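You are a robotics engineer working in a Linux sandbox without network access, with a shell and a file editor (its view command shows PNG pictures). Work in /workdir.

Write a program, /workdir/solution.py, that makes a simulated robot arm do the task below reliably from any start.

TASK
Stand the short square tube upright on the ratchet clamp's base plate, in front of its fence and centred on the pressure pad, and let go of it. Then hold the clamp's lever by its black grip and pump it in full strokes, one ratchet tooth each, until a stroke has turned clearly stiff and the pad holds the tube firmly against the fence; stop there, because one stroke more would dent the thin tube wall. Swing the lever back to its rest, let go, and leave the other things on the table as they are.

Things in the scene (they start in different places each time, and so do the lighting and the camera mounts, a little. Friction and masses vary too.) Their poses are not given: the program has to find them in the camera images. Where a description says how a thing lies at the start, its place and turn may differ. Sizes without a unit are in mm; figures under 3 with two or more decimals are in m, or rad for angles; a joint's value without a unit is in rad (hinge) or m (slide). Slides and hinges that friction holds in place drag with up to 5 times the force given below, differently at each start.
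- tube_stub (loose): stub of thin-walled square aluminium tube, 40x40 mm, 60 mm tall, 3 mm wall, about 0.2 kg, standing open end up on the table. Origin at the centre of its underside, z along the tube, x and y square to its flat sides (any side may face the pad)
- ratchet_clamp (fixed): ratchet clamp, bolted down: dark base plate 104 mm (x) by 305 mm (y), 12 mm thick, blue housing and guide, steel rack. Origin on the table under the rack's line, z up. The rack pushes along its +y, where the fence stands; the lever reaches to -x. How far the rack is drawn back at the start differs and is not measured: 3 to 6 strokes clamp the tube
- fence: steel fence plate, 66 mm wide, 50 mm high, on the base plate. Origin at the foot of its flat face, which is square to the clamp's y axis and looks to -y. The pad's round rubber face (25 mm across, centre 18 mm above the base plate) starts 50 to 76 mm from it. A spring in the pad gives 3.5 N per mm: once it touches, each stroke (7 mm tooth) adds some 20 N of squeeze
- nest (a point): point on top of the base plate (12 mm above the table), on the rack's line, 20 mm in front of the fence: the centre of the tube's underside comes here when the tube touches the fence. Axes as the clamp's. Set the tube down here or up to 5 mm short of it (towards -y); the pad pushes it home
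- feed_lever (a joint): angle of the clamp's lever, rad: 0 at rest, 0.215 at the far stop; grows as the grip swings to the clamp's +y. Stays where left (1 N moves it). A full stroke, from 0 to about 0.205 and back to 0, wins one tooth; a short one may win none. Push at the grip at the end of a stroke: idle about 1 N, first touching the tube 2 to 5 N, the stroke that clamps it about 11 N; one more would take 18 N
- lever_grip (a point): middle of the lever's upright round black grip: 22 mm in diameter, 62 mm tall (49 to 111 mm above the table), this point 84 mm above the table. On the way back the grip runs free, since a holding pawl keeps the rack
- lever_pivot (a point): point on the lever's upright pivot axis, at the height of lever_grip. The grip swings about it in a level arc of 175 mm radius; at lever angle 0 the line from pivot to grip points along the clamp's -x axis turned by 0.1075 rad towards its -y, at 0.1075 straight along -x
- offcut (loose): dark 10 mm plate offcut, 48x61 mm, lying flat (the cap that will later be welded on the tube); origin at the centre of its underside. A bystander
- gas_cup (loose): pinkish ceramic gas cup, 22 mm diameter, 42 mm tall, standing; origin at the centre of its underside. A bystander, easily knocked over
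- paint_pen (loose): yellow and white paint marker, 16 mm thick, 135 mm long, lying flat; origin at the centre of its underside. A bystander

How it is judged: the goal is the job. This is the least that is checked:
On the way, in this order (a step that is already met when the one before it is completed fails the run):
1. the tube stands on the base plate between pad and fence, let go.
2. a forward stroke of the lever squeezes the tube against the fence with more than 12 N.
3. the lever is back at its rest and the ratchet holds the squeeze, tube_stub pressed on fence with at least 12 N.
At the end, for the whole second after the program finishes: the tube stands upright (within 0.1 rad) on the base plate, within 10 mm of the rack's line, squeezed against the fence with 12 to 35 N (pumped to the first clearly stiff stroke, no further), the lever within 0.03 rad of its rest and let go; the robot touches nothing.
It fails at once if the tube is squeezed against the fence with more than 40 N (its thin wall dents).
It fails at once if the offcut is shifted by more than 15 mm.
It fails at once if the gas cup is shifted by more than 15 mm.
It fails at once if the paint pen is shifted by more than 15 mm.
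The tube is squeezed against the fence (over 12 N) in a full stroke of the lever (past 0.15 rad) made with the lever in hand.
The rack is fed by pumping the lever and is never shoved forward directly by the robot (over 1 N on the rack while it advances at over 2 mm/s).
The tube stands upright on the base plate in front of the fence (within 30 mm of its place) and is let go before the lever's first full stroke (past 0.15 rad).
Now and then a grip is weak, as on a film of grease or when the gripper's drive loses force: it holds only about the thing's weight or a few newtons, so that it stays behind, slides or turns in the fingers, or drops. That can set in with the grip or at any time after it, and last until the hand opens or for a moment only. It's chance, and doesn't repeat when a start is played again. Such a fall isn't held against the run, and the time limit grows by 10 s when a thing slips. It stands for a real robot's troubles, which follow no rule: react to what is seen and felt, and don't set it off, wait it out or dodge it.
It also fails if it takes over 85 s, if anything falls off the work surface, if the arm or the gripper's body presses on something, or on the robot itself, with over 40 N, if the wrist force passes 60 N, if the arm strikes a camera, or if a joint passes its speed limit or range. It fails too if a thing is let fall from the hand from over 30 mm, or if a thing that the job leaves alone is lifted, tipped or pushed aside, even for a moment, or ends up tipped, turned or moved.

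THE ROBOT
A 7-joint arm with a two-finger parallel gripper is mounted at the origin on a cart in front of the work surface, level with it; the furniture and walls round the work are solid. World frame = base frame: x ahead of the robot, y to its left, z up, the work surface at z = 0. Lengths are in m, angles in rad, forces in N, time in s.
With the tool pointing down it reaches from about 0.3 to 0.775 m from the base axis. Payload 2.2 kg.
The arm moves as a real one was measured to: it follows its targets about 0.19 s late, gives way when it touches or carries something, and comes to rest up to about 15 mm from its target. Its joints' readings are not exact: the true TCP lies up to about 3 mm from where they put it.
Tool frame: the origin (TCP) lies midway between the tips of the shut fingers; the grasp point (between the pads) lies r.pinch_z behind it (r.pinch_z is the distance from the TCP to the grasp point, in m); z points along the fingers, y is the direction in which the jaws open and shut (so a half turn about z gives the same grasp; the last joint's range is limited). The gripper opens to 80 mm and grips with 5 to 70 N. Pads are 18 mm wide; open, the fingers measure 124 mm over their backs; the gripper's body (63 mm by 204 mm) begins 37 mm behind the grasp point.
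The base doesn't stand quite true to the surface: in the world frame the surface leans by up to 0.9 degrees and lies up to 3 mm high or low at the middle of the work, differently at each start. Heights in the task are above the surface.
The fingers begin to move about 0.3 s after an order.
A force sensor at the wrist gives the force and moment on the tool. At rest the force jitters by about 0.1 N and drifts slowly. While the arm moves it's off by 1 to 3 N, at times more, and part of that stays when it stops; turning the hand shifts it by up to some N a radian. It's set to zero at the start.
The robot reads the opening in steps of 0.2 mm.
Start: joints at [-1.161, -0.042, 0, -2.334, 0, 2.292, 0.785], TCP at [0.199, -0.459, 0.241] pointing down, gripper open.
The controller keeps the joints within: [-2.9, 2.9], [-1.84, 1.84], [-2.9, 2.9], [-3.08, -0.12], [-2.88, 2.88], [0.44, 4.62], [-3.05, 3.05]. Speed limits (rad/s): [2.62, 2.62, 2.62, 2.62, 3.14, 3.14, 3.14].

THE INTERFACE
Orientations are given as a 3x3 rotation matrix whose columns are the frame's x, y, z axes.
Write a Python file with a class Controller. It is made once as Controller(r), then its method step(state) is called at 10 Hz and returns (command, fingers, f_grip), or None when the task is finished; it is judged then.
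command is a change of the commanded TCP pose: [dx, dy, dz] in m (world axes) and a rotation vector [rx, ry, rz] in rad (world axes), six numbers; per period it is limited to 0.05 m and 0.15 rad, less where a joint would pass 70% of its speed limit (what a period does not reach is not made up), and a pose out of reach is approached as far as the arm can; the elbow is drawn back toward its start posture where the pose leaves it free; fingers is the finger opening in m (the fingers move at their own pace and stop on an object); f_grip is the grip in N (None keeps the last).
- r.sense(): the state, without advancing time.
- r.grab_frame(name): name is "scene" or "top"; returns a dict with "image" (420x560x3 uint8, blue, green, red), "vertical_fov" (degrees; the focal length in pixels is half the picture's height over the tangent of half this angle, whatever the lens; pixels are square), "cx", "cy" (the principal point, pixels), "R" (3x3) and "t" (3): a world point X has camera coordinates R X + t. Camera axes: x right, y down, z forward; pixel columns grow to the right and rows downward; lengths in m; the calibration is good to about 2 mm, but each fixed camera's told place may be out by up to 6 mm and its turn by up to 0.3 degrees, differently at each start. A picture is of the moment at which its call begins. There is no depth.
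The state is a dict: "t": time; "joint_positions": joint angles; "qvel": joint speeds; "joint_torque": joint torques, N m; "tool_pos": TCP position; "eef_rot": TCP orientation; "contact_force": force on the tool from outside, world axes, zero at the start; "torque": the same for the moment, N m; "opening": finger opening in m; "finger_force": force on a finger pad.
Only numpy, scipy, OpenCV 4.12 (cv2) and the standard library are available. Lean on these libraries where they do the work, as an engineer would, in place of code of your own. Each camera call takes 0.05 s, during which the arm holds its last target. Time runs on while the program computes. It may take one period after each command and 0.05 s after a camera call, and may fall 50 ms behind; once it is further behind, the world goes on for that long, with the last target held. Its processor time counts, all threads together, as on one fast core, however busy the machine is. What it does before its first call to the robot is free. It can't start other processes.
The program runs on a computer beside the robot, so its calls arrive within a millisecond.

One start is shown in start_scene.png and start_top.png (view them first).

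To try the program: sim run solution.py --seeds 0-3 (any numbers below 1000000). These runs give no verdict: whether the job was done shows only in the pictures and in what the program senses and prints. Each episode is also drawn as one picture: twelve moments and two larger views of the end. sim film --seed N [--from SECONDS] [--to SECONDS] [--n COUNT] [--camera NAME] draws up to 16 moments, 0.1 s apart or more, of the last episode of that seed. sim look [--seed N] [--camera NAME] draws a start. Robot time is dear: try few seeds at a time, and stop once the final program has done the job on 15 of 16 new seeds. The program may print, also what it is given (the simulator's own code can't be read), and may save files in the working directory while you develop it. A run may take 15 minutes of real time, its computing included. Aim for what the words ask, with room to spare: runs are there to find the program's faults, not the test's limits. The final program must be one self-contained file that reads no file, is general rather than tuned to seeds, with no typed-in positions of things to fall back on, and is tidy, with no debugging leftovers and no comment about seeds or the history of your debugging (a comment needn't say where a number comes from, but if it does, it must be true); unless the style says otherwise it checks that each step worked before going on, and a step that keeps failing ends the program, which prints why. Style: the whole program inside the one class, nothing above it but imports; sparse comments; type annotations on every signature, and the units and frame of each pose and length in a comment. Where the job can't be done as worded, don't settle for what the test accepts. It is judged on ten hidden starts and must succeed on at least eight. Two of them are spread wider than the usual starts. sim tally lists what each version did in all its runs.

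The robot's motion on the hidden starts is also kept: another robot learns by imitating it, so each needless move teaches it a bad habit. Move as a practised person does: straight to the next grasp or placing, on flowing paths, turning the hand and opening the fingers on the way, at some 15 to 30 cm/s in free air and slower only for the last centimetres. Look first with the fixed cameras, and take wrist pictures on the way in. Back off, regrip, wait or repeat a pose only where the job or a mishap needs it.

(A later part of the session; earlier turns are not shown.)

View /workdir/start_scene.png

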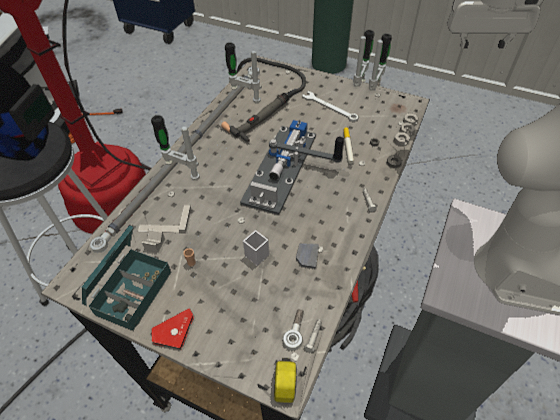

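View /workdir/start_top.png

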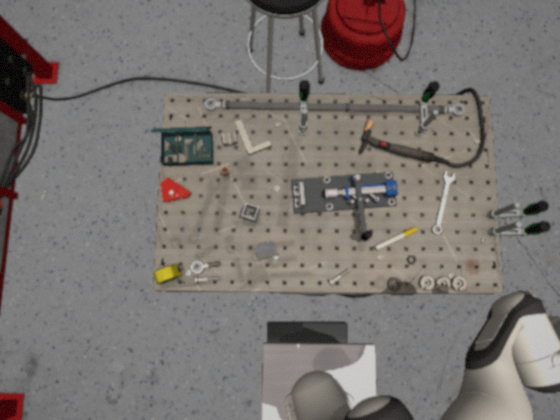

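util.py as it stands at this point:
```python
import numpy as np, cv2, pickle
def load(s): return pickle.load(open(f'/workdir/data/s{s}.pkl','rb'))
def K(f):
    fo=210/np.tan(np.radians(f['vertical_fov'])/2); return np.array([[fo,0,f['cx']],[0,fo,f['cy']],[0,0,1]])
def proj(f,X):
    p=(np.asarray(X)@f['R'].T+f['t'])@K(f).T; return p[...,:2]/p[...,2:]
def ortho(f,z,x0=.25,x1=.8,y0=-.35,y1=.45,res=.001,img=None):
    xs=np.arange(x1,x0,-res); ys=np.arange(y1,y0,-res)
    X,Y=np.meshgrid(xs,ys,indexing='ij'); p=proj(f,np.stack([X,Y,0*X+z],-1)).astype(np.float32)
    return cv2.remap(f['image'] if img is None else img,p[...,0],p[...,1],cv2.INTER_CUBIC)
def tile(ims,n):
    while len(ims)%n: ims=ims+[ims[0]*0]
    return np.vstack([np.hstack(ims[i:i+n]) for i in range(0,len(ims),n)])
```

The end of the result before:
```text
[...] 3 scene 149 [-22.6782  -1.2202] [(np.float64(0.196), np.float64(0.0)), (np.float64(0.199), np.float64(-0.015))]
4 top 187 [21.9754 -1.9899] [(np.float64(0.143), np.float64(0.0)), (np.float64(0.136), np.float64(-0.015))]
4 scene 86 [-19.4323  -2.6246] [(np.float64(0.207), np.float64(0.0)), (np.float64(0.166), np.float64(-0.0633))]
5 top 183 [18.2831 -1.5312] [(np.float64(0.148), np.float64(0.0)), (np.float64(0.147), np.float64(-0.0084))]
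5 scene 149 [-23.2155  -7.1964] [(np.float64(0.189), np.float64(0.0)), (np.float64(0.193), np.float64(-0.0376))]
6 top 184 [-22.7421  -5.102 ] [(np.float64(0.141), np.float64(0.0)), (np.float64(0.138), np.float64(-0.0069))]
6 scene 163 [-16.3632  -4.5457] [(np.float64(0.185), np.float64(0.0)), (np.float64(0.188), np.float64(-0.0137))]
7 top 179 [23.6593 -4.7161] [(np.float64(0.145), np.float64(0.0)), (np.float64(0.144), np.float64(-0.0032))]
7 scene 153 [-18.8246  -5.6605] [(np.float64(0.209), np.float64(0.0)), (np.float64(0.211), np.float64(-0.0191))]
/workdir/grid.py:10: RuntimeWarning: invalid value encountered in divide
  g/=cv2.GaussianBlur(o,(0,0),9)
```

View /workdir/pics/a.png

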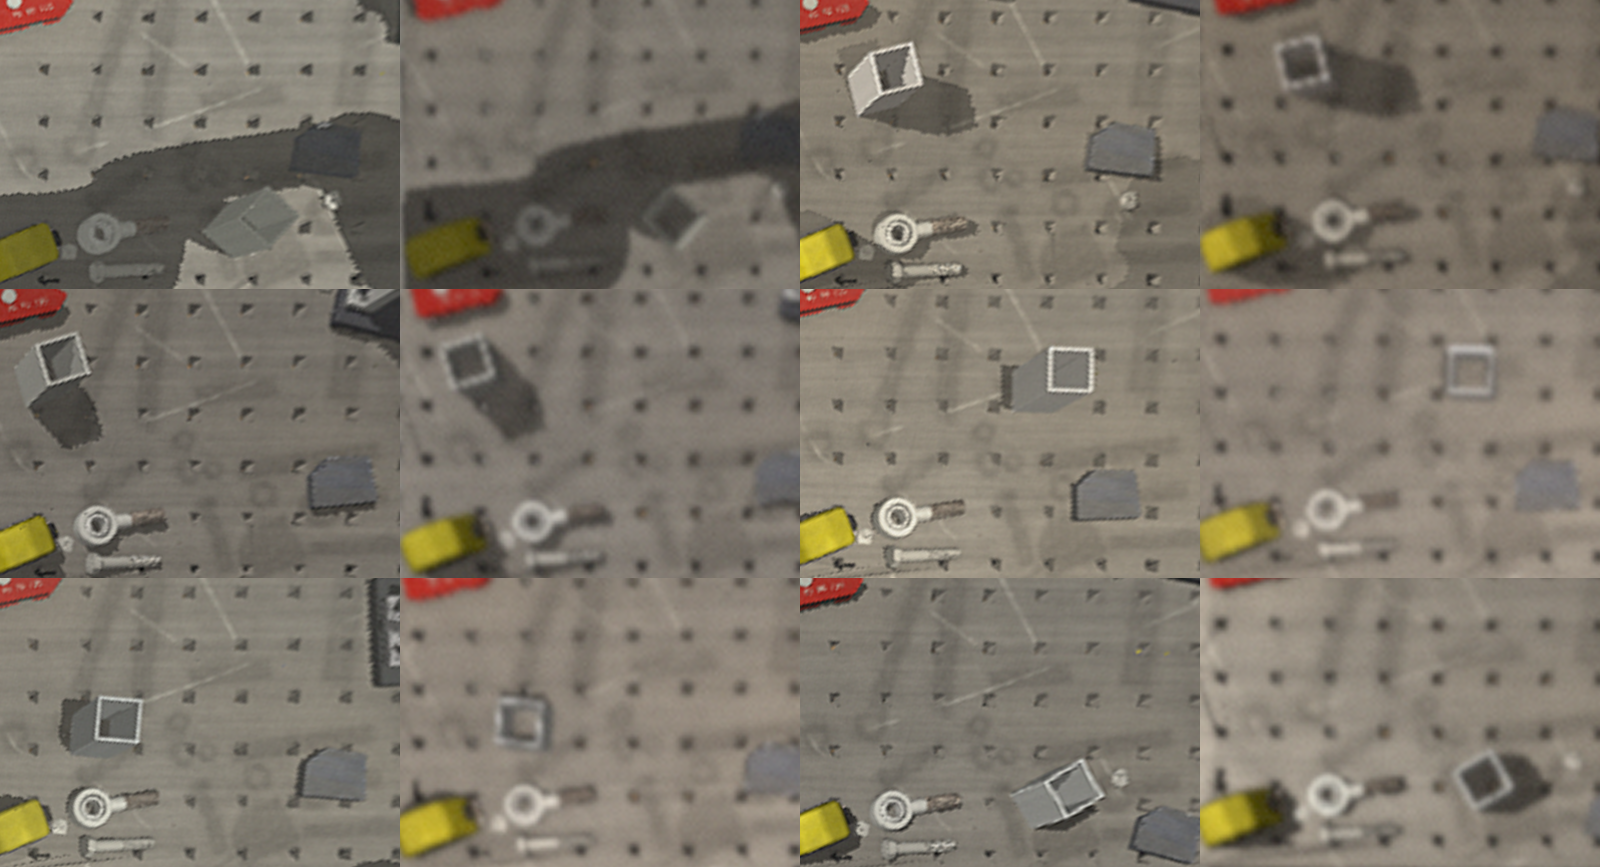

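```bash
cd /workdir; cat > boot.py <<'E'
from util import *
from scipy.optimize import minimize
def place(P,p):
    c,s=np.cos(p[2]),np.sin(p[2]); return np.stack([p[0]+c*P[...,0]-s*P[...,1],p[1]+s*P[...,0]+c*P[...,1],P[...,2]],-1)
def samp(img,uv):
    from scipy.ndimage import map_coordinates as mc
    return mc(img,[uv[...,1],uv[...,0]],order=1)
def rect(e):
    A=[];B=[]
    for sg in(-1,1):
        for y in np.linspace(-.145,.145,40): A.append((sg*(.052+e),y,.012));B.append((sg*(.052-e),y,.012))
        for x in np.linspace(-.047,.047,20): A.append((x,sg*(.1525+e),.012));B.append((x,sg*(.1525-e),.012))
    return np.array(A),np.array(B)
def wash(cs,z):
    A=[];B=[]
    for c in cs:
        for a in np.arange(16)*np.pi/8:
            u=np.array([np.cos(a),np.sin(a)])
            for r in (.002,.0125): A.append((*(c+u*.008),z));B.append((*(c+u*r),z))
    return np.array(A),np.array(B)
def fit(f,A,B,p):
    L=cv2.GaussianBlur(np.log(f['image'].mean(2)+8),(0,0),.6)
    g=lambda p:-np.tanh((samp(L,proj(f,place(A,p)))-samp(L,proj(f,place(B,p))))/.5).mean()
    r=minimize(g,p,method='Nelder-Mead',options=dict(initial_simplex=p+np.r_[[[0,0,0]],np.diag([.005,.005,.03])],xatol=1e-5,fatol=1e-6)); return r.x,-r.fun
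def cview(f,p,z,res=.0004):
    X,Y=np.meshgrid(np.arange(.08,-.17,-res),np.arange(.18,-.18,-res),indexing='ij')
    uv=proj(f,place(np.stack([X,Y,0*X+z],-1),p)).astype(np.float32); return cv2.remap(f['image'],uv[...,0],uv[...,1],cv2.INTER_CUBIC).astype(np.float32)
def ticks(im):
    im=np.clip(im*1.3,0,255).astype(np.uint8)
    for y in range(-160,180,20):
        u=int((180-y)/.4); cv2.line(im,(u,0),(u,12),(0,255,255)); cv2.putText(im,str(y),(u-12,24),0,.35,(0,255,255))
    for x in range(-160,80,20):
        v=int((80-x)/.4); cv2.line(im,(0,v),(12,v),(0,255,255)); cv2.putText(im,str(x),(14,v+4),0,.35,(0,255,255))
    return im
if __name__=='__main__':
  out={}
  for s in range(24):
    d=load(s); f=d['top'][0]; o=ortho(f,.03,.35,.8,-.35,.35,.002).astype(float)
    i,j=np.nonzero((o[...,0]>1.5*o[...,2]+10)&(o[...,0]>1.2*o[...,1])); c=np.array([.8-.002*i.mean(),.35-.002*j.mean()])
    best=max((fit(f,*rect(.005),np.r_[c+.095*np.array([-np.sin(a),np.cos(a)]),a]) for a in (-.3,-.15,0,.15)),key=lambda r:r[1])
    p,sc=fit(f,*rect(.003),best[0]); q,_=fit(d['scene'][0],*rect(.008),p); q,s2=fit(d['scene'][0],*rect(.003),q)
    out[s]=(p,q); print(s,p.round(4),round(sc,2),(q-p).round(4),round(s2,2))
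  pickle.dump(out,open('boot.pkl','wb'))
  cv2.imwrite('pics/a.png',tile([ticks(np.mean([cview(load(s)[n][0],out[s][k],z) for s in out],0)) for z in(.013,.062) for k,n in enumerate(('top','scene'))],2))
E
python3 boot.py
```

View /workdir/pics/a.png

```text
0 [ 0.6119 -0.0544 -0.2564] 0.27 [0.0012 0.0042 0.0044] 0.2
1 [0.5992 0.0618 0.082 ] 0.31 [ 0.0044  0.0017 -0.0055] 0.57
2 [ 0.623  -0.0282 -0.2267] 0.3 [ 0.     -0.0061 -0.0047] 0.13
3 [ 0.6237 -0.0616 -0.0486] 0.34 [0.0006 0.0097 0.0042] 0.5
4 [ 0.5945 -0.0226 -0.1597] 0.4 [0.0053 0.0048 0.005 ] 0.68
5 [ 0.5573  0.1215 -0.2251] 0.36 [0.005  0.0036 0.0083] 0.54
6 [ 0.5795  0.0915 -0.1194] 0.34 [ 0.0046  0.0073 -0.0031] 0.53
7 [ 6.131e-01 -2.000e-04  2.040e-02] 0.33 [0.0056 0.0048 0.0029] 0.47
8 [ 0.5909 -0.0036 -0.1772] 0.36 [ 0.0036  0.0043 -0.0156] 0.26
9 [0.5904 0.0239 0.0194] 0.42 [ 0.0004  0.0088 -0.0011] 0.2
10 [ 0.6425 -0.0647 -0.2054] 0.3 [-0.002   0.0055  0.0017] 0.41
11 [ 0.5568 -0.0439 -0.24  ] 0.26 [ 0.0012 -0.0073  0.0133] 0.32
12 [ 0.6469 -0.0484 -0.1959] 0.31 [-0.0008 -0.0024  0.0161] 0.41
13 [ 0.63   -0.0511 -0.1662] 0.26 [-0.0088  0.002   0.0029] 0.5
14 [ 0.5374 -0.0671  0.0536] 0.38 [ 0.0006  0.0069 -0.003 ] 0.46
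15 [ 0.5669  0.0453 -0.2414] 0.32 [-0.0066  0.0051 -0.0052] 0.63
16 [ 0.5989 -0.004  -0.1289] 0.36 [0.011  0.0118 0.0079] 0.43
17 [ 0.6261 -0.0248 -0.1334] 0.39 [-0.0017 -0.0037  0.0046] 0.45
18 [ 0.5676  0.0931 -0.228 ] 0.33 [-0.004  -0.0009 -0.0006] 0.5
19 [ 0.6055 -0.0254 -0.2342] 0.33 [-0.0075  0.0004  0.0068] 0.56
20 [ 0.5864 -0.0871 -0.0629] 0.24 [-0.002   0.0081 -0.0003] 0.33
21 [ 0.6279  0.0053 -0.2262] 0.32 [-0.0025 -0.0012  0.0089] 0.54
22 [ 0.6101 -0.0354 -0.0312] 0.28 [ 0.0027 -0.0078  0.01  ] 0.13
23 [ 0.6044 -0.0449 -0.2184] 0.28 [-0.0083 -0.003   0.0109] 0.3
```

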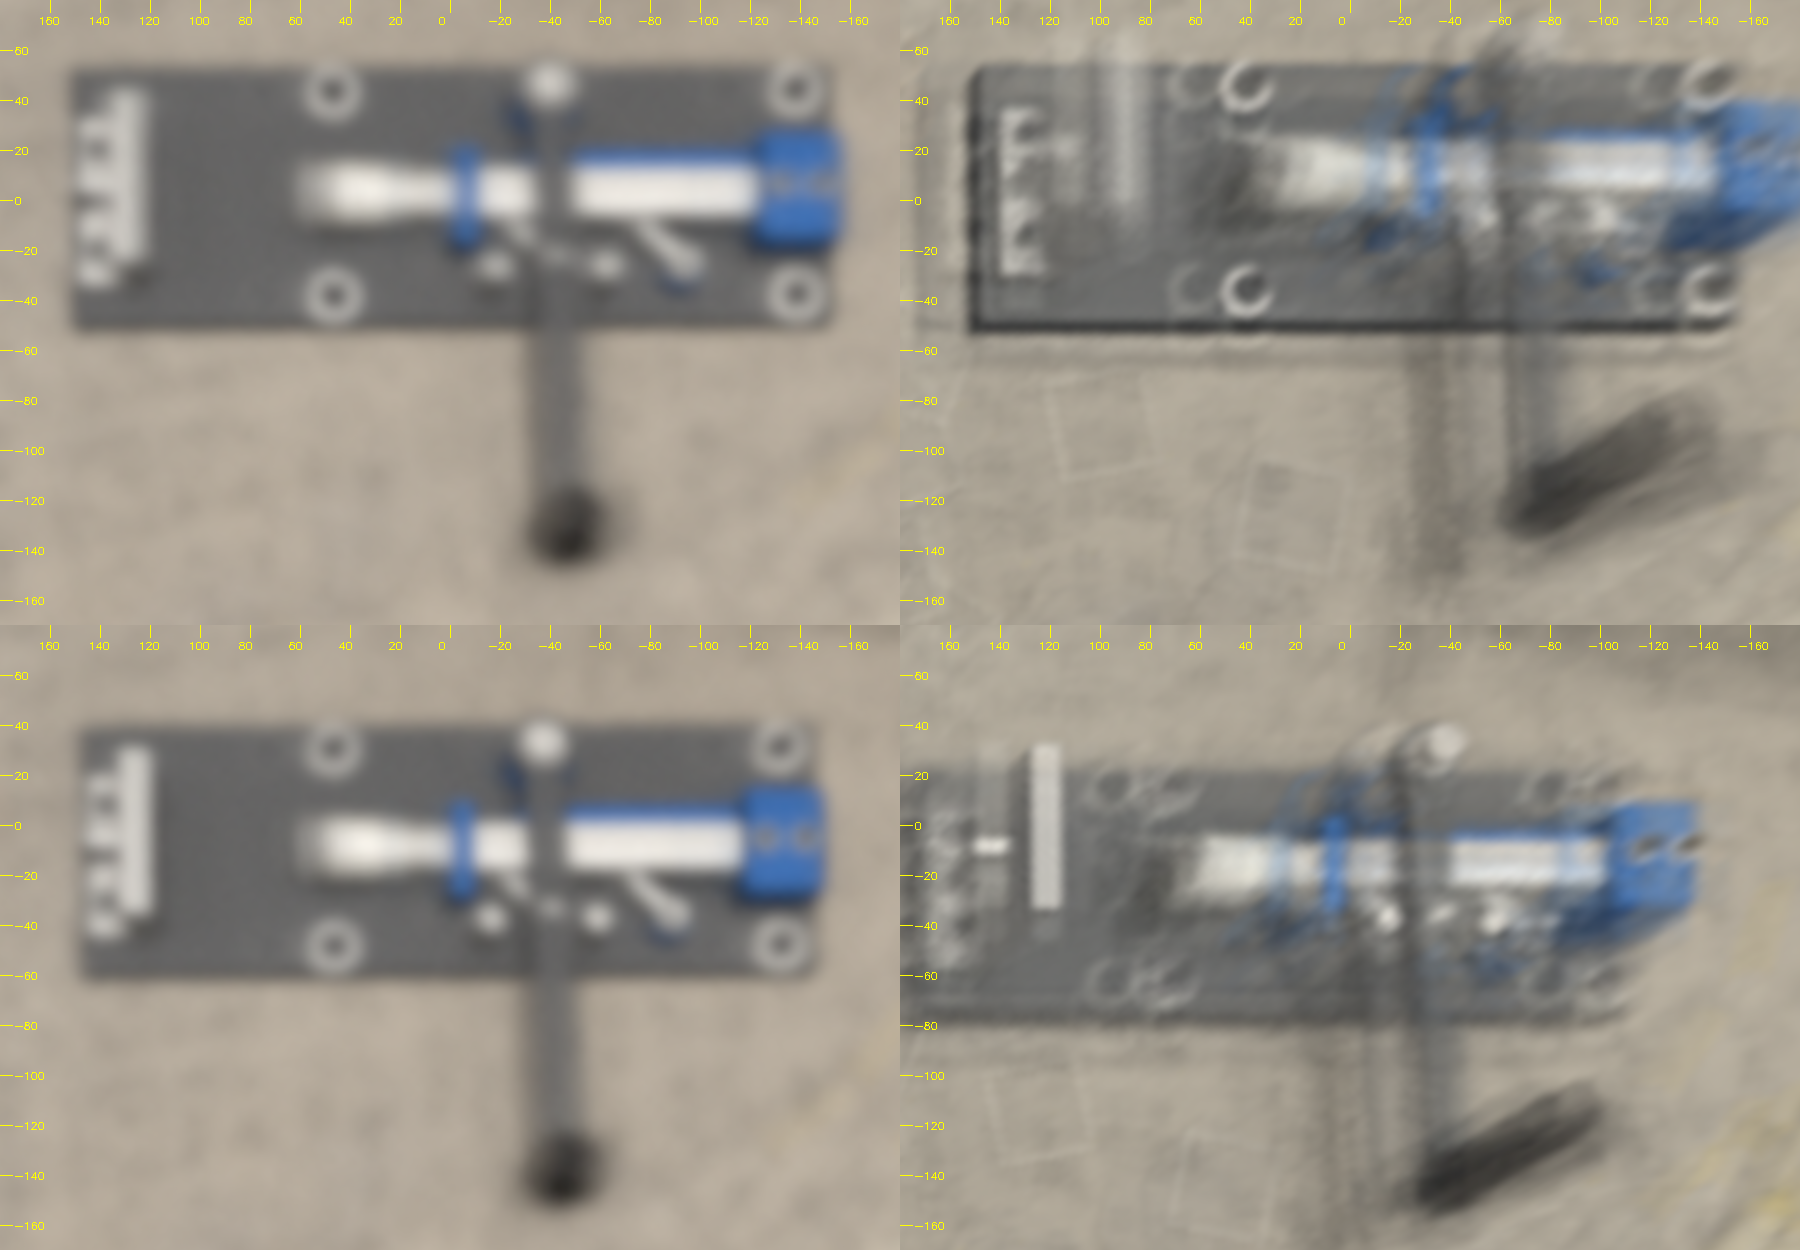

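```bash
cd /workdir; cat > boot2.py <<'E'
from boot import *
np.set_printoptions(precision=4,suppress=True,linewidth=150)
ang=np.arange(16)*np.pi/8; U=np.c_[np.cos(ang),np.sin(ang),0*ang]
def ring(c,rb,rd): return np.array(c)+U*rb,np.array(c)+U*rd
def bar(c,hx,hy,e):
    t=np.linspace(-1,1,14)*(hx-.004); A=[];B=[]
    for sg in(-1,1):
        A+=[(x,sg*(hy-e),0) for x in t];B+=[(x,sg*(hy+e),0) for x in t]
        t2=np.linspace(-1,1,6)*(hy-.002)
        A+=[(sg*(hx-e),y,0) for y in t2];B+=[(sg*(hx+e),y,0) for y in t2]
    return np.array(A)+c,np.array(B)+c
def cat(*L): return np.vstack([a for a,b in L]),np.vstack([b for a,b in L])
def washer(c): return cat(ring(c,.0085,.0135),ring(c,.0085,.003))
F={'w1':(washer,[.0405,.047,.014]),'w2':(washer,[-.0405,.047,.014]),'w3':(washer,[.0405,-.137,.014]),'w4':(washer,[-.0405,-.137,.014]),
 'fence':(lambda c:bar(c,.033,.006,.0025),[0,.127,.062]),'pivot':(lambda c:ring(c,.004,.011),[.031,-.036,.062])}
D={s:load(s) for s in range(24)}; P=pickle.load(open('boot.pkl','rb'))
Ls={(s,k):cv2.GaussianBlur(np.log(D[s][n][0]['image'].mean(2)+8),(0,0),.6) for s in D for k,n in enumerate(('top','scene'))}
def sc(s,k,A,B,p):
    f=D[s][('top','scene')[k]][0];L=Ls[s,k]; return np.tanh((samp(L,proj(f,place(A,p)))-samp(L,proj(f,place(B,p))))/.7).mean()
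C={k:np.array(v[1],float) for k,v in F.items()}
P={s:[P[s][0].copy(),P[s][0].copy()] for s in P}
for it in range(3):
    A,B=cat(*[F[k][0](C[k]) for k in F if it==0 or k!='pivot'])
    for s in P:
        for k,n in enumerate(('top','scene')):
            if it==0:
                P[s][k]=max((P[s][k]+[a,b,0] for a in np.arange(-.016,.017,.002) for b in np.arange(-.016,.017,.002)),key=lambda p:sc(s,k,A,B,p))
            P[s][k],_=fit(D[s][n][0],A,B,P[s][k])
    for k in F:
        for cams in ((0,),(1,),(0,1)):
            fixz=len(cams)==1 or k!='pivot'
            g=lambda c:-np.mean([sc(s,j,*F[k][0](np.r_[c[:2],C[k][2] if fixz else c[2]]),P[s][j]) for s in P for j in cams])
            r=minimize(g,C[k],method='Nelder-Mead',options=dict(initial_simplex=C[k]+np.r_[[[0,0,0]],np.eye(3)*.002],xatol=1e-4))
            if it==2: print(k,cams,r.x,round(-r.fun,2))
        C[k][:2]=r.x[:2]
        if not fixz: C[k][2]=r.x[2]
print(C)
for s in P: print(s,P[s][0],P[s][1]-P[s][0])
pickle.dump(P,open('boot2.pkl','wb'))
cv2.imwrite('pics/a.png',tile([ticks(np.mean([cview(D[s][n][0],P[s][k],z) for s in P],0)) for z in(.013,.035,.062) for k,n in enumerate(('top','scene'))],2))
E
python3 boot2.py
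```

View /workdir/pics/a.png

```text
w1 (0,) [0.0418 0.0472 0.0153] 0.2
w1 (1,) [0.0421 0.0468 0.0149] 0.42
w1 (0, 1) [0.0419 0.047  0.0152] 0.31
w2 (0,) [-0.0399  0.0475  0.0145] 0.23
w2 (1,) [-0.0399  0.0471  0.015 ] 0.5
w2 (0, 1) [-0.04    0.0473  0.0143] 0.37
w3 (0,) [ 0.0409 -0.1377  0.0146] 0.19
w3 (1,) [ 0.0413 -0.1381  0.0151] 0.33
w3 (0, 1) [ 0.0411 -0.1378  0.0141] 0.26
w4 (0,) [-0.0408 -0.1374  0.0146] 0.22
w4 (1,) [-0.041  -0.1375  0.0132] 0.4
w4 (0, 1) [-0.0409 -0.1375  0.015 ] 0.31
fence (0,) [-0.0034  0.1262  0.0625] 0.39
fence (1,) [-0.0036  0.1269  0.0629] 0.52
fence (0, 1) [-0.0035  0.1267  0.0624] 0.45
pivot (0,) [ 0.0305 -0.0373  0.0581] 0.48
pivot (1,) [ 0.0317 -0.0367  0.0569] 0.43
pivot (0, 1) [ 0.0312 -0.0369  0.0575] 0.45
{'w1': array([0.0419, 0.047 , 0.014 ]), 'w2': array([-0.04  ,  0.0473,  0.014 ]), 'w3': array([ 0.0411, -0.1378,  0.014 ]), 'w4': array([-0.0409, -0.1375,  0.014 ]), 'fence': array([-0.0035,  0.1267,  0.062 ]), 'pivot': array([ 0.0312, -0.0369,  0.0575])}
0 [ 0.6149 -0.0529 -0.2451] [-0.0107  0.      0.0012]
1 [0.6018 0.0605 0.0865] [ 0.0056 -0.0015  0.0012]
2 [ 0.6263 -0.0252 -0.2156] [-0.0106  0.0113  0.0022]
3 [ 0.6257 -0.0638 -0.0384] [ 0.0021  0.0059 -0.0026]
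4 [ 0.5962 -0.0238 -0.1519] [0.0066 0.0014 0.0071]
5 [ 0.5592  0.1221 -0.2207] [ 0.0053 -0.0033  0.0071]
6 [ 0.5822  0.0925 -0.1122] [ 0.0053  0.001  -0.0024]
7 [ 0.615  -0.0024  0.0298] [ 0.0075 -0.0002 -0.001 ]
8 [ 0.5928 -0.0052 -0.1647] [-0.0085  0.0028 -0.0047]
9 [0.593  0.0237 0.0251] [-0.0111  0.0044  0.0018]
10 [ 0.6451 -0.0671 -0.1997] [-0.0006  0.0008  0.003 ]
11 [ 0.5629 -0.0375 -0.234 ] [0.0038 0.0018 0.0019]
12 [ 0.6496 -0.0505 -0.1847] [ 0.0009 -0.0079  0.0064]
13 [ 0.6325 -0.0536 -0.1582] [-0.0077 -0.0016  0.0033]
14 [ 0.5389 -0.0688  0.0613] [ 0.0015 -0.0004 -0.0017]
15 [ 0.5685  0.0442 -0.2304] [-0.0055  0.0003 -0.0032]
16 [ 0.5894 -0.0079 -0.1135] [ 0.0061 -0.0167  0.0467]
17 [ 0.6285 -0.0258 -0.1201] [ 0.0019  0.0122 -0.003 ]
18 [ 0.5691  0.0927 -0.2159] [-0.0024 -0.0049 -0.0043]
19 [ 0.6077 -0.0259 -0.221 ] [-0.0066 -0.0052 -0.003 ]
20 [ 0.5867 -0.0963 -0.0577] [-0.0001 -0.0028 -0.0067]
21 [ 0.6311  0.0052 -0.213 ] [-0.0024 -0.0076  0.0001]
22 [ 0.6124 -0.0362 -0.0184] [-0.0092  0.0101  0.0032]
23 [ 0.609  -0.0376 -0.2068] [-0.0044  0.0032 -0.    ]
```

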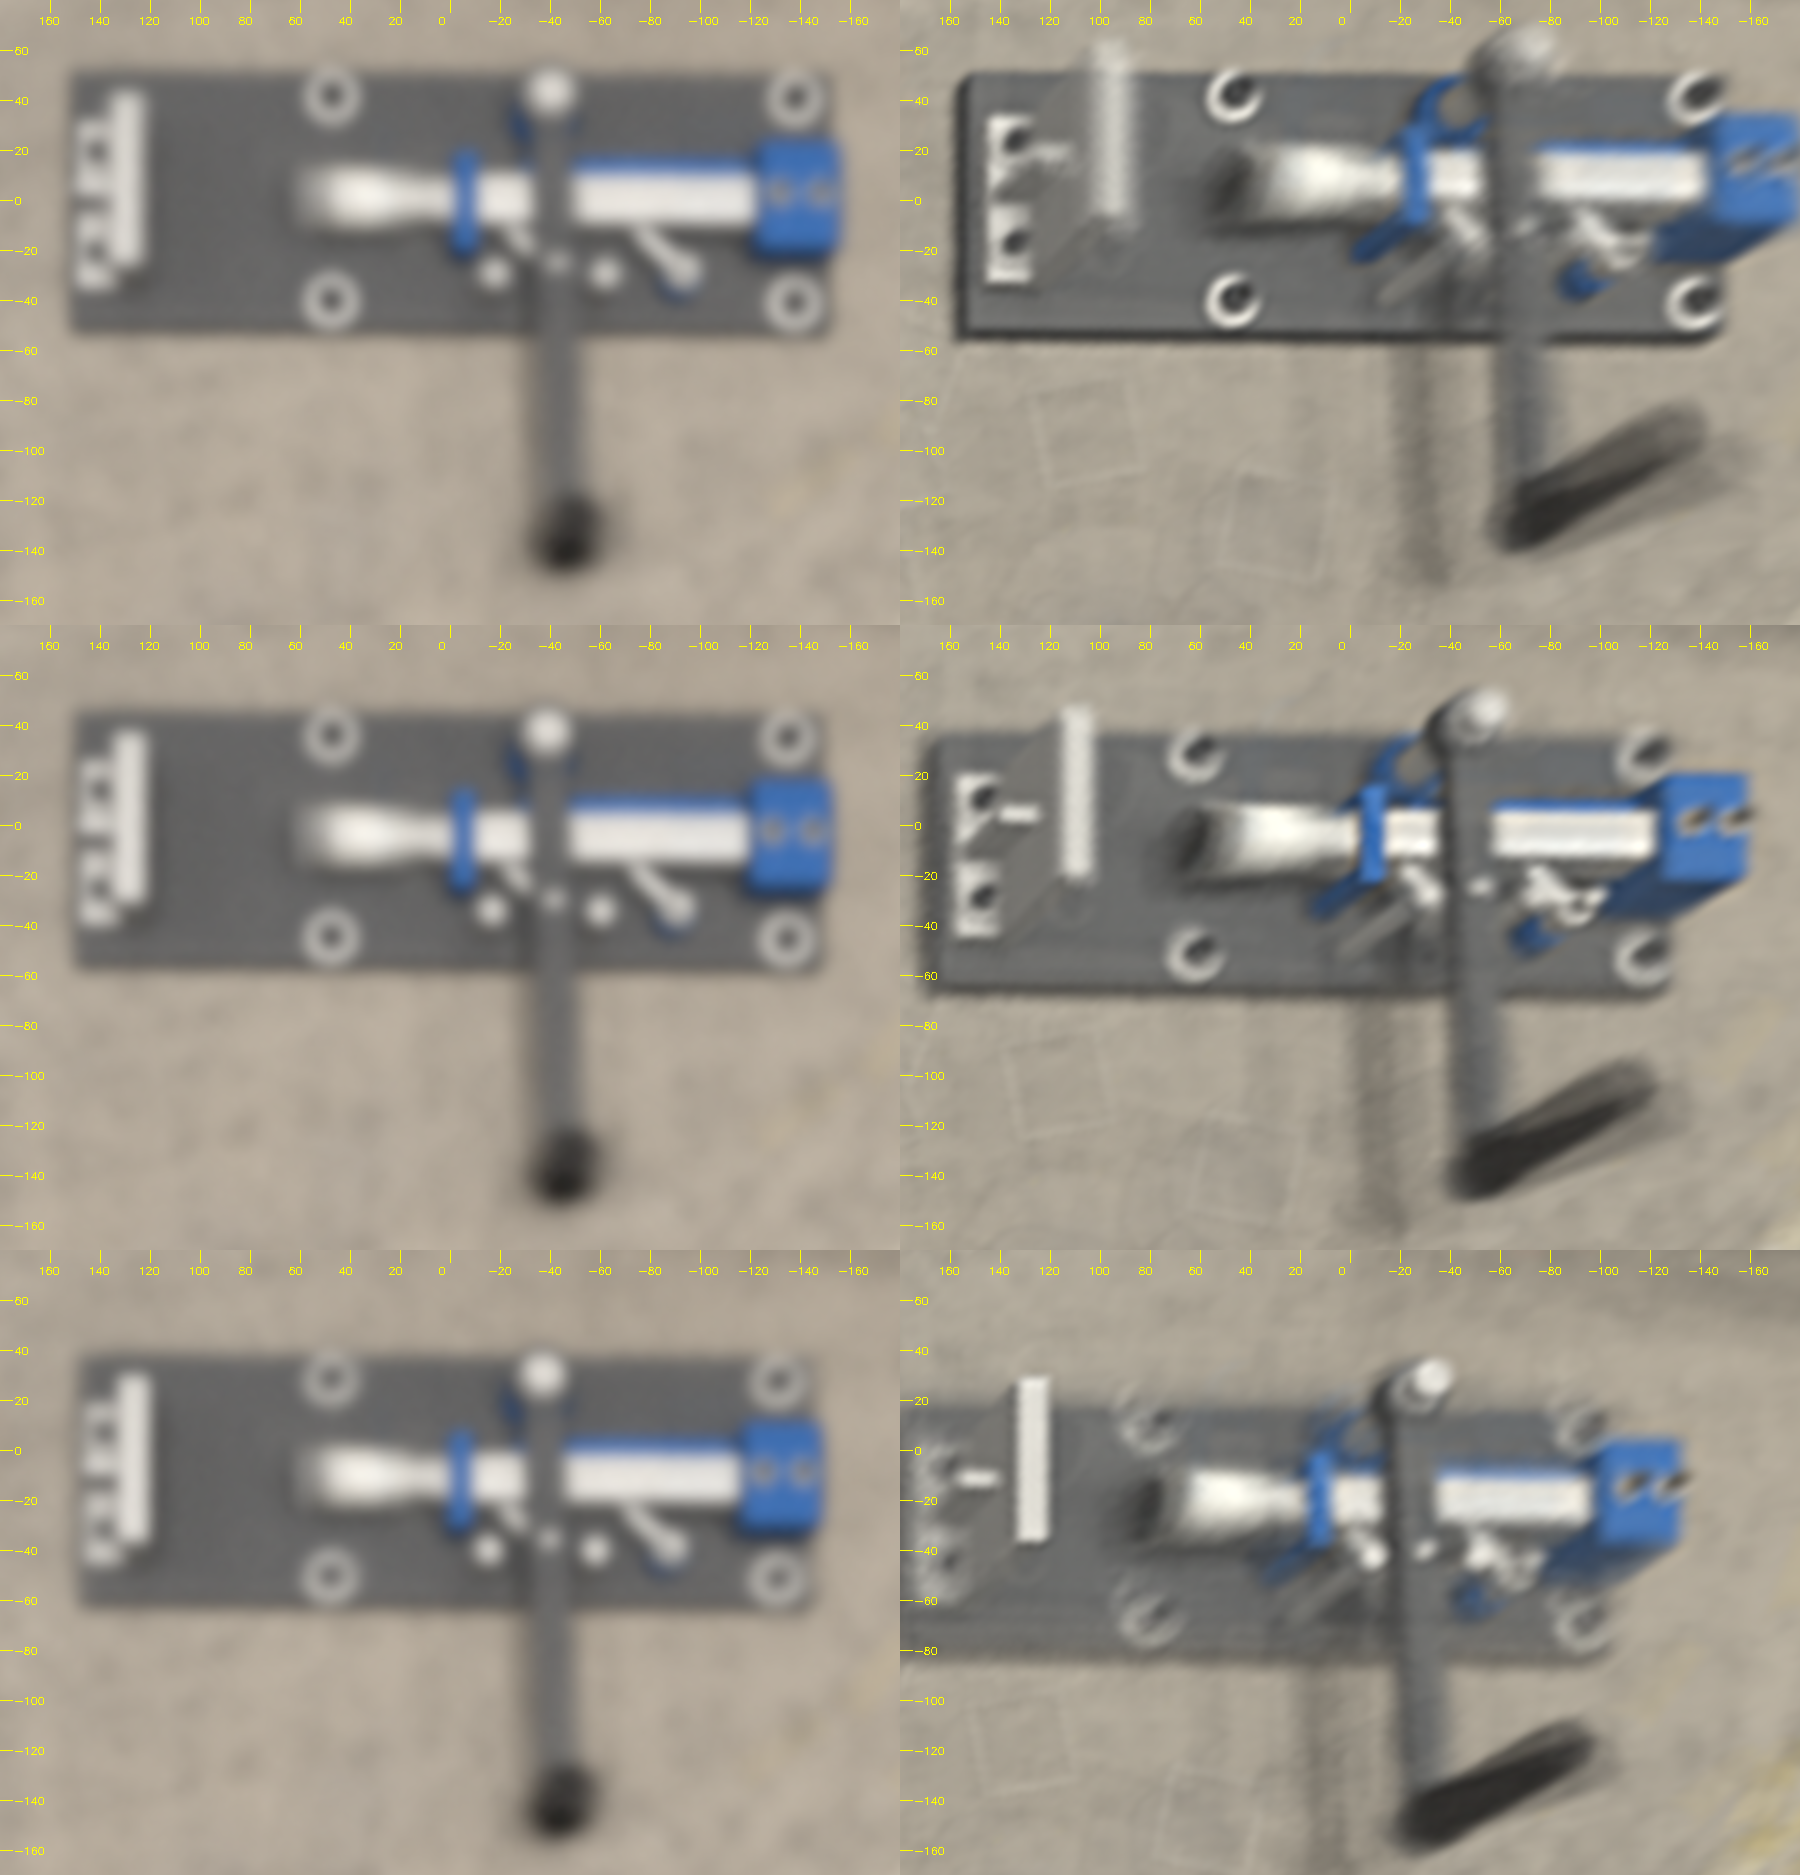

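```bash
cd /workdir; cat > vis.py <<'E'
import itertools
from typing import Any, Callable, Generator, Optional

import cv2
import numpy as np
from scipy.spatial.transform import Rotation


class Controller:
    PLATE_Z = 0.012
    TUBE_H = 0.060
    PIVOT = np.array([0.0347, -0.1378, 0.084])
    ARM = 0.175
    REST = 0.1075

    def __init__(self, r: Any) -> None:
        self.r = r
        cv2.setNumThreads(1)
        self.clamp_probes = self._clamp_model()
        self.tube_probes = self._tube_model()

    # ---- vision ----

    def _view(self, name: str) -> dict:
        f = self.r.grab_frame(name)
        focal = f["image"].shape[0] / 2 / np.tan(np.radians(f["vertical_fov"]) / 2)
        lens = np.array([[focal, 0, f["cx"]], [0, focal, f["cy"]], [0, 0, 1]])
        b, g, r = cv2.split(np.log(cv2.GaussianBlur(f["image"].astype(np.float32), (0, 0), 0.6) + 8))
        return {"P": lens @ np.c_[f["R"], f["t"]], "eye": -f["R"].T @ f["t"],
                "img": cv2.merge([(b + g + r) / 3, b - r])}

    @staticmethod
    def _place(points: np.ndarray, pose: np.ndarray) -> np.ndarray:
        # points: m, object frame -> m, world; pose: [x, y, z (m), yaw (rad)], world
        return points @ Rotation.from_euler("z", pose[3]).as_matrix().T + pose[:3]

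    @staticmethod
    def _sample(view: dict, points: np.ndarray, poses: np.ndarray) -> np.ndarray:
        # Brightness and blueness at points (m, object frame) for each pose [x, y, z, yaw] (m, rad, world).
        c, s, P = np.cos(poses[:, 3:]), np.sin(poses[:, 3:]), view["P"]
        cols = [c * P[:, 0] + s * P[:, 1], c * P[:, 1] - s * P[:, 0], 0 * c + P[:, 2], poses[:, :3] @ P[:, :3].T + P[:, 3]]
        flat = points.reshape(-1, 3)
        q = np.stack(cols, -1).astype(np.float32).reshape(-1, 4) @ np.c_[flat, np.ones(len(flat))].T.astype(np.float32)
        q = q.reshape(len(poses), 3, -1)
        out = cv2.remap(view["img"], q[:, 0] / q[:, 2], q[:, 1] / q[:, 2], cv2.INTER_LINEAR, borderMode=cv2.BORDER_REPLICATE)
        return out.reshape(len(poses), *points.shape[:-1], 2)

    @staticmethod
    def _search(score: Callable, pose: np.ndarray, span: tuple, cells: tuple, rounds: int = 4) -> tuple:
        # Coarse-to-fine grid search round a pose [x, y, z, yaw] (m, rad); span: half widths, cells: steps per side.
        span, cells = np.array(span, float), np.array(cells)
        for _ in range(rounds):
            step = span / np.maximum(cells, 1)
            grid = pose + step * np.array(list(itertools.product(*[range(-n, n + 1) for n in cells])))
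            values = score(grid)
            pose, span, cells = grid[values.argmax()], 0.8 * step, np.minimum(cells, 2)
        return pose, float(values.max())

    def _clamp_model(self) -> np.ndarray:
        # Pairs of (brighter, darker) points; m, clamp frame.
        turn = np.arange(12) * np.pi / 6
        circle = np.c_[np.cos(turn), np.sin(turn), 0 * turn]
        pairs = []
        for x, y in itertools.product((0.0445, -0.0373), (-0.0537, -0.2384)):  # washers
            centre = np.array([x, y, 0.0145])
            pairs += [(centre + 0.0085 * u, centre + dark * u) for u in circle for dark in (0.003, 0.0135)]
        bolt = np.r_[self.PIVOT[:2], 0.0575]
        pairs += [(bolt + 0.004 * u, bolt + 0.011 * u) for u in circle]
        for side in (-1, 1):
            pairs += [((x, 0.026 + side * 0.0035, 0.062), (x, 0.026 + side * 0.0085, 0.062))  # fence top
                      for x in np.linspace(-0.029, 0.029, 12)]
            pairs += [((side * 0.0305, y, 0.062), (side * 0.0355, y, 0.062)) for y in np.linspace(0.022, 0.030, 5)]
            pairs += [((side * 0.007, y, 0.037), (side * 0.013, y, 0.037)) for y in np.linspace(-0.212, -0.160, 8)]  # rack
        return np.array(pairs)

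    def _clamp_score(self, view: dict, poses: np.ndarray) -> np.ndarray:
        v = self._sample(view, self.clamp_probes, poses)[..., 0]
        return np.tanh((v[..., 0] - v[..., 1]) / 0.6).mean(1)

    def _tube_model(self) -> np.ndarray:
        # Pairs of points astride the tube's edges, as [side, edge, sample, pair, xyz]; m, tube frame.
        run, rise, h = np.linspace(-0.016, 0.016, 7), np.linspace(0.005, 0.053, 7), self.TUBE_H
        side = np.array([
            [((0.0185, y, h), (0.0235, y, h)) for y in run],  # rim against the outside
            [((0.0185, y, h), (0.0135, y, h)) for y in run],  # rim against the bore
            [((0.020, y, 0.003), (0.0225, y, 0)) for y in run],  # foot
            [((0.020, 0.017, z), (0.020, 0.023, z)) for z in rise],  # corners
            [((0.020, -0.017, z), (0.020, -0.023, z)) for z in rise]])
        return np.array([self._place(side, np.array([0, 0, 0, k * np.pi / 2])) for k in range(4)])

    def _tube_score(self, view: dict, poses: np.ndarray) -> np.ndarray:
        v = self._sample(view, self.tube_probes, poses)
        step = np.tanh((v[..., 0, :] - v[..., 1, :]) / np.float32([0.25, 0.08])).mean(3)
        edge = np.hypot(step[..., 0], 0.7 * step[..., 1])
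        ray = view["eye"] - poses[:, :3]
        facing = np.cos(np.arctan2(ray[:, 1:2], ray[:, :1]) - poses[:, 3:] - np.arange(4) * np.pi / 2)
        seen = np.clip(facing * np.hypot(ray[:, :1], ray[:, 1:2]) / ray[:, 2:] / 0.3, 0, 1)
        rim = step[:, :, :2, 0].sum(2) + 0.5 * edge[:, :, 0]
        return (rim + seen * edge[:, :, 2:].sum(2)).sum(1) / 10

    def _plan_view(self, view: dict, z: float) -> tuple:
        # The reachable table seen square-on at height z (m, world) in 2 mm cells, and each cell's place (m, world).
        x, y = np.meshgrid(np.arange(0.26, 0.80, 0.002), np.arange(-0.45, 0.52, 0.002), indexing="ij")
        P = view["P"]
        to_image = np.c_[P[:, 1] * 0.002, P[:, 0] * 0.002, P @ [x[0, 0], y[0, 0], z, 1]]
        image = cv2.warpPerspective(view["img"], to_image, x.shape[::-1], flags=cv2.INTER_LINEAR | cv2.WARP_INVERSE_MAP,
                                    borderMode=cv2.BORDER_REPLICATE)
        return image, np.dstack([x, y])

    def _find_clamp(self, top: dict, scene: dict) -> Optional[tuple]:
        image, where = self._plan_view(top, 0.045)
        blue = cv2.blur(image[..., 1], (15, 15))
        housing = where[np.unravel_index(blue.argmax(), blue.shape)]
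        nudge = np.arange(-0.006, 0.007, 0.003)
        grid = np.array([(housing[0] + dx - 0.235 * np.sin(a), housing[1] + dy + 0.235 * np.cos(a), 0, a)
                         for a in np.arange(-1.0, 1.0, 0.02) for dx in nudge for dy in nudge])
        pose = grid[self._clamp_score(top, grid).argmax()]
        above, a = self._search(lambda p: self._clamp_score(top, p), pose, (0.006, 0.006, 0, 0.03), (3, 3, 0, 3))
        aslant, b = self._search(lambda p: self._clamp_score(scene, p), above, (0.021, 0.021, 0, 0.012), (8, 8, 0, 1), 1)
        aslant, b = self._search(lambda p: self._clamp_score(scene, p), aslant, (0.004, 0.004, 0, 0.02), (3, 3, 0, 3))
        return above, aslant, a, b

    def _grip_at(self, angle: float) -> np.ndarray:
        # Middle of the grip (m, clamp frame) at a lever angle (rad).
        return self.PIVOT + self.ARM * np.array([-np.cos(angle - self.REST), np.sin(angle - self.REST), 0])

    def _lever_angle(self, view: dict, clamp: np.ndarray) -> tuple:
        angles = np.arange(-0.03, 0.25, 0.002)
        centre = self._place(np.array([self._grip_at(a) for a in angles]), clamp)
        ray = centre - view["eye"]
        poses = np.c_[centre, np.arctan2(ray[:, 1], ray[:, 0])]
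        probes = np.array([((0, s * 0.014, z), (0, s * 0.008, z)) for s in (-1, 1) for z in np.linspace(-0.025, 0.025, 9)])
        v = self._sample(view, probes, poses)[..., 0]
        contrast = (v[..., 0] - v[..., 1]).mean(1)
        return float(angles[contrast.argmax()]), contrast.max()

    def _find_tube(self, top: dict, scene: dict, shift: np.ndarray) -> list:
        # shift: m, world; what the top camera's positions need to agree with the scene camera's
        def score(poses: np.ndarray) -> np.ndarray:
            return self._tube_score(scene, poses) + self._tube_score(top, poses - np.r_[shift, 0])

        cell = np.arange(-14, 15) * 0.002
        x, y = np.meshgrid(cell, cell, indexing="ij")
        yaws = np.arange(9) * np.pi / 18
        guesses = []
        for view, offset in ((scene, np.zeros(3)), (top, shift)):
            image, where = self._plan_view(view, self.TUBE_H)
            grey, maps = np.ascontiguousarray(image[..., 0]), []
            for yaw in yaws:
                c, s = np.cos(yaw), np.sin(yaw)
                reach = np.maximum(abs(c * x + s * y), abs(c * y - s * x))
                rim = np.exp(-((reach - 0.0185) / 0.003) ** 2).astype(np.float32)
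                maps.append(cv2.matchTemplate(grey, rim, cv2.TM_CCOEFF_NORMED))
            best = np.max(maps, 0)
            peaks = np.argwhere(best == cv2.dilate(best, np.ones((9, 9))))
            for i, j in sorted(peaks, key=lambda p: -best[p[0], p[1]])[:15]:
                guesses.append(np.r_[where[i + 14, j + 14] + offset[:2], 0, yaws[np.argmax([m[i, j] for m in maps])]])
        fits = sorted((self._search(score, g, (0.004, 0.004, 0, 0.1), (2, 2, 0, 1), 1) for g in guesses), key=lambda f: -f[1])
        fits = [self._search(score, f[0], (0.003, 0.003, 0, 0.12), (2, 2, 0, 2), 3) for f in fits[:5]]
        return sorted(fits, key=lambda f: -f[1])
E
cat > tv.py <<'E'
from util import *
import time, importlib,sys
from vis import Controller
np.set_printoptions(precision=4,suppress=True,linewidth=170)
class R:
    def __init__(s,d): s.d=d
    def grab_frame(s,n): return s.d[n][0]
ims=[]
for s in range(24):
    d=load(s); c=Controller(R(d)); t=time.process_time(); T,S=c._view('top'),c._view('scene')
    a,b,sa,sb=c._find_clamp(T,S); t1=time.process_time()
    L=c._lever_angle(S,b),c._lever_angle(T,a)
    F=c._find_tube(T,S,(b-a)[:3]); t2=time.process_time()
    p=F[0][0]; sec=[f[1] for f in F if np.linalg.norm(f[0][:2]-p[:2])>.01]+[0]
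    ps,ss=c._search(lambda q:c._tube_score(S,q),p,(.004,.004,0,.1),(3,3,0,3));pt,st=c._search(lambda q:c._tube_score(T,q),p-(b-a),(.004,.004,0,.1),(3,3,0,3))
    print(s,b,(b-a)[[0,1,3]],'%.2f %.2f'%(sa,sb),np.array(L).ravel().round(3),p[[0,1,3]],'%.2f %.2f (%.2f %.2f)'%(F[0][1],sec[0],ss,st),(ps-pt-(b-a))[[0,1,3]],'%.2f %.2f'%(t1-t,t2-t1))
    f=d['scene'][0]; u=proj(f,p[:3]+[0,0,.03]).astype(int); im=cv2.resize(f['image'][u[1]-25:u[1]+25,u[0]-25:u[0]+25],None,fx=5,fy=5,interpolation=cv2.INTER_CUBIC)
    for q in proj(f,c._place(np.array([(x,y,z) for x in(-.02,.02) for y in(-.02,.02) for z in(0,.06)]),p)): cv2.circle(im,tuple(((q-u+25.5)*5).astype(int).tolist()),2,(0,0,255),-1)
    ims.append(im)
cv2.imwrite('pics/a.png',tile(ims,6))
E
OMP_NUM_THREADS=1 OPENBLAS_NUM_THREADS=1 python3 tv.py
```

View /workdir/pics/a.png

```text
0 [ 0.6253  0.0458  0.     -0.2457] [-0.0112  0.0003  0.0042] 0.35 0.47 [0.084 0.815 0.068 0.633] [0.4537 0.2232 0.0481] 1.43 1.01 (1.10 0.50) [ 0.001  -0.0046 -0.0616] 0.04 0.10
1 [0.5956 0.1594 0.     0.0846] [ 0.0056 -0.0013  0.0019] 0.33 0.51 [0.126 1.253 0.068 0.737] [0.4749 0.38   0.2385] 1.65 0.83 (1.21 0.56) [ 0.     -0.0036  0.0112] 0.03 0.10
2 [ 0.634   0.0857  0.     -0.218 ] [-0.0108  0.0118  0.0011] 0.34 0.45 [0.114 1.153 0.084 0.577] [0.3703 0.2147 0.5332] 1.52 1.09 (1.11 0.68) [ 0.0024 -0.0045  0.0237] 0.04 0.10
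3 [ 0.6291  0.0432  0.     -0.0453] [ 0.0023  0.006  -0.0006] 0.33 0.54 [0.04  1.213 0.052 0.627] [0.4864 0.332  0.8967] 1.71 0.81 (1.15 0.57) [-0.001  -0.0002  0.008 ] 0.03 0.11
4 [ 0.6144  0.0778  0.     -0.1467] [0.006  0.0017 0.0095] 0.36 0.59 [0.11  1.47  0.092 0.639] [0.525  0.3609 1.0376] 1.71 0.85 (1.27 0.58) [-0.0021 -0.0036  0.0016] 0.03 0.10
5 [ 0.5832  0.2183  0.     -0.2171] [ 0.0045 -0.0025  0.0093] 0.37 0.56 [0.082 0.9   0.054 0.815] [0.4327 0.204  1.1217] 1.57 0.95 (1.22 0.45) [-0.0014 -0.0028 -0.0195] 0.03 0.11
6 [ 0.5959  0.1943  0.     -0.1166] [0.005  0.0013 0.0004] 0.34 0.61 [0.036 0.898 0.014 0.542] [0.4914 0.3128 0.2385] 1.65 0.95 (1.17 0.52) [-0.0001 -0.0022 -0.0376] 0.03 0.11
7 [0.6165 0.0983 0.     0.0258] [0.0072 0.0001 0.    ] 0.39 0.56 [0.06  0.874 0.052 0.764] [0.4706 0.301  1.1577] 1.79 0.85 (1.25 0.60) [-0.0021 -0.0002 -0.0032] 0.03 0.11
8 [ 0.5984  0.0976  0.     -0.1725] [-0.0083  0.0032 -0.0031] 0.35 0.53 [0.078 1.002 0.066 0.658] [0.4706 0.3156 0.4443] 1.67 0.92 (1.23 0.63) [ 0.0021 -0.0035  0.0075] 0.03 0.11
9 [0.5763 0.129  0.     0.023 ] [-0.0112  0.0048  0.0015] 0.37 0.62 [0.146 1.398 0.118 0.74 ] [0.4874 0.42   1.3323] 1.79 0.94 (1.25 0.65) [-0.0009 -0.0031  0.0856] 0.03 0.11
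10 [ 0.6615  0.0333  0.     -0.2015] [-0.0006  0.001   0.0019] 0.29 0.41 [0.046 0.779 0.038 0.51 ] [ 0.4878  0.2169 -0.0264] 1.58 0.77 (1.13 0.47) [ 0.0008 -0.0011  0.0371] 0.03 0.11
11 [ 0.5868  0.0633  0.     -0.2351] [0.0036 0.0022 0.0029] 0.37 0.46 [0.082 1.124 0.07  0.726] [0.4985 0.4039 0.3155] 1.76 0.97 (1.12 0.68) [-0.0012  0.001   0.    ] 0.04 0.11
12 [ 0.6655  0.0416  0.     -0.1828] [ 0.0004 -0.0077  0.0075] 0.38 0.49 [0.098 0.851 0.104 0.611] [0.5154 0.1889 0.1   ] 1.58 0.87 (1.23 0.41) [-0.0016  0.0022 -0.0005] 0.04 0.11
13 [ 0.6376  0.045   0.     -0.1594] [-0.0077 -0.0013  0.0016] 0.34 0.57 [0.12  1.233 0.11  0.469] [0.5364 0.2242 0.3851] 1.61 0.80 (1.10 0.55) [-0.0001 -0.0019 -0.0275] 0.03 0.11
14 [0.5314 0.0314 0.     0.0559] [ 0.002  -0.0002 -0.0025] 0.37 0.47 [0.126 0.761 0.098 0.619] [ 0.4329  0.3535 -0.1096] 1.76 0.85 (1.20 0.58) [ 0.001  -0.0004 -0.0139] 0.03 0.10
15 [ 0.5835  0.1435  0.     -0.2381] [-0.0048  0.0006 -0.0047] 0.33 0.56 [0.074 1.433 0.048 0.41 ] [ 0.4816  0.1976 -0.024 ] 1.68 0.85 (1.20 0.50) [ 0.0001 -0.001  -0.0144] 0.03 0.11
16 [ 0.6248  0.1232  0.     -0.1206] [0.0111 0.0002 0.0019] 0.36 0.56 [0.066 1.338 0.062 0.609] [0.4457 0.2219 0.9087] 1.66 1.00 (1.20 0.55) [-0.0023 -0.0025  0.0328] 0.03 0.11
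17 [ 0.6399  0.0871  0.     -0.1268] [ 0.0023  0.0124 -0.0037] 0.38 0.61 [0.088 1.351 0.078 0.729] [0.4495 0.2967 1.1577] 1.74 0.89 (1.24 0.55) [ 0.0003 -0.0024 -0.0117] 0.03 0.11
18 [ 0.5857  0.1871  0.     -0.2241] [-0.0021 -0.0045 -0.0041] 0.33 0.52 [0.086 0.845 0.068 0.699] [0.5227 0.2992 0.9823] 1.77 0.86 (1.15 0.63) [-0.     -0.0008  0.0189] 0.03 0.10
19 [ 0.6204  0.0681  0.     -0.226 ] [-0.0064 -0.0048  0.0003] 0.34 0.56 [0.092 1.294 0.084 0.593] [0.5502 0.2689 0.8487] 1.74 0.80 (1.20 0.56) [-0.0003 -0.001   0.0043] 0.03 0.11
20 [ 0.5904  0.0018  0.     -0.0667] [ 0.0006 -0.0029 -0.0029] 0.31 0.46 [0.06  1.294 0.068 0.275] [0.6859 0.4493 0.2056] 0.90 0.82 (0.56 0.42) [-0.0005  0.0052 -0.0669] 0.03 0.10
21 [ 0.6472  0.0967  0.     -0.2177] [-0.0023 -0.0076 -0.0009] 0.31 0.53 [0.06  1.388 0.05  0.471] [0.4577 0.2422 1.1112] 1.60 0.82 (1.16 0.49) [-0.0011 -0.0017  0.0224] 0.03 0.11
22 [ 0.6018  0.0751  0.     -0.0188] [-0.0097  0.0104  0.0042] 0.37 0.53 [0.074 0.737 0.022 0.717] [0.454  0.3958 0.9968] 1.54 0.96 (1.16 0.60) [ 0.0014 -0.0047 -0.0248] 0.03 0.11
23 [ 0.6225  0.0653  0.     -0.2092] [-0.0041  0.0035  0.0018] 0.35 0.42 [0.062 0.743 0.066 0.708] [0.4994 0.374  0.2409] 1.88 1.04 (1.21 0.71) [-0.0016  0.0009  0.0261] 0.03 0.11
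```

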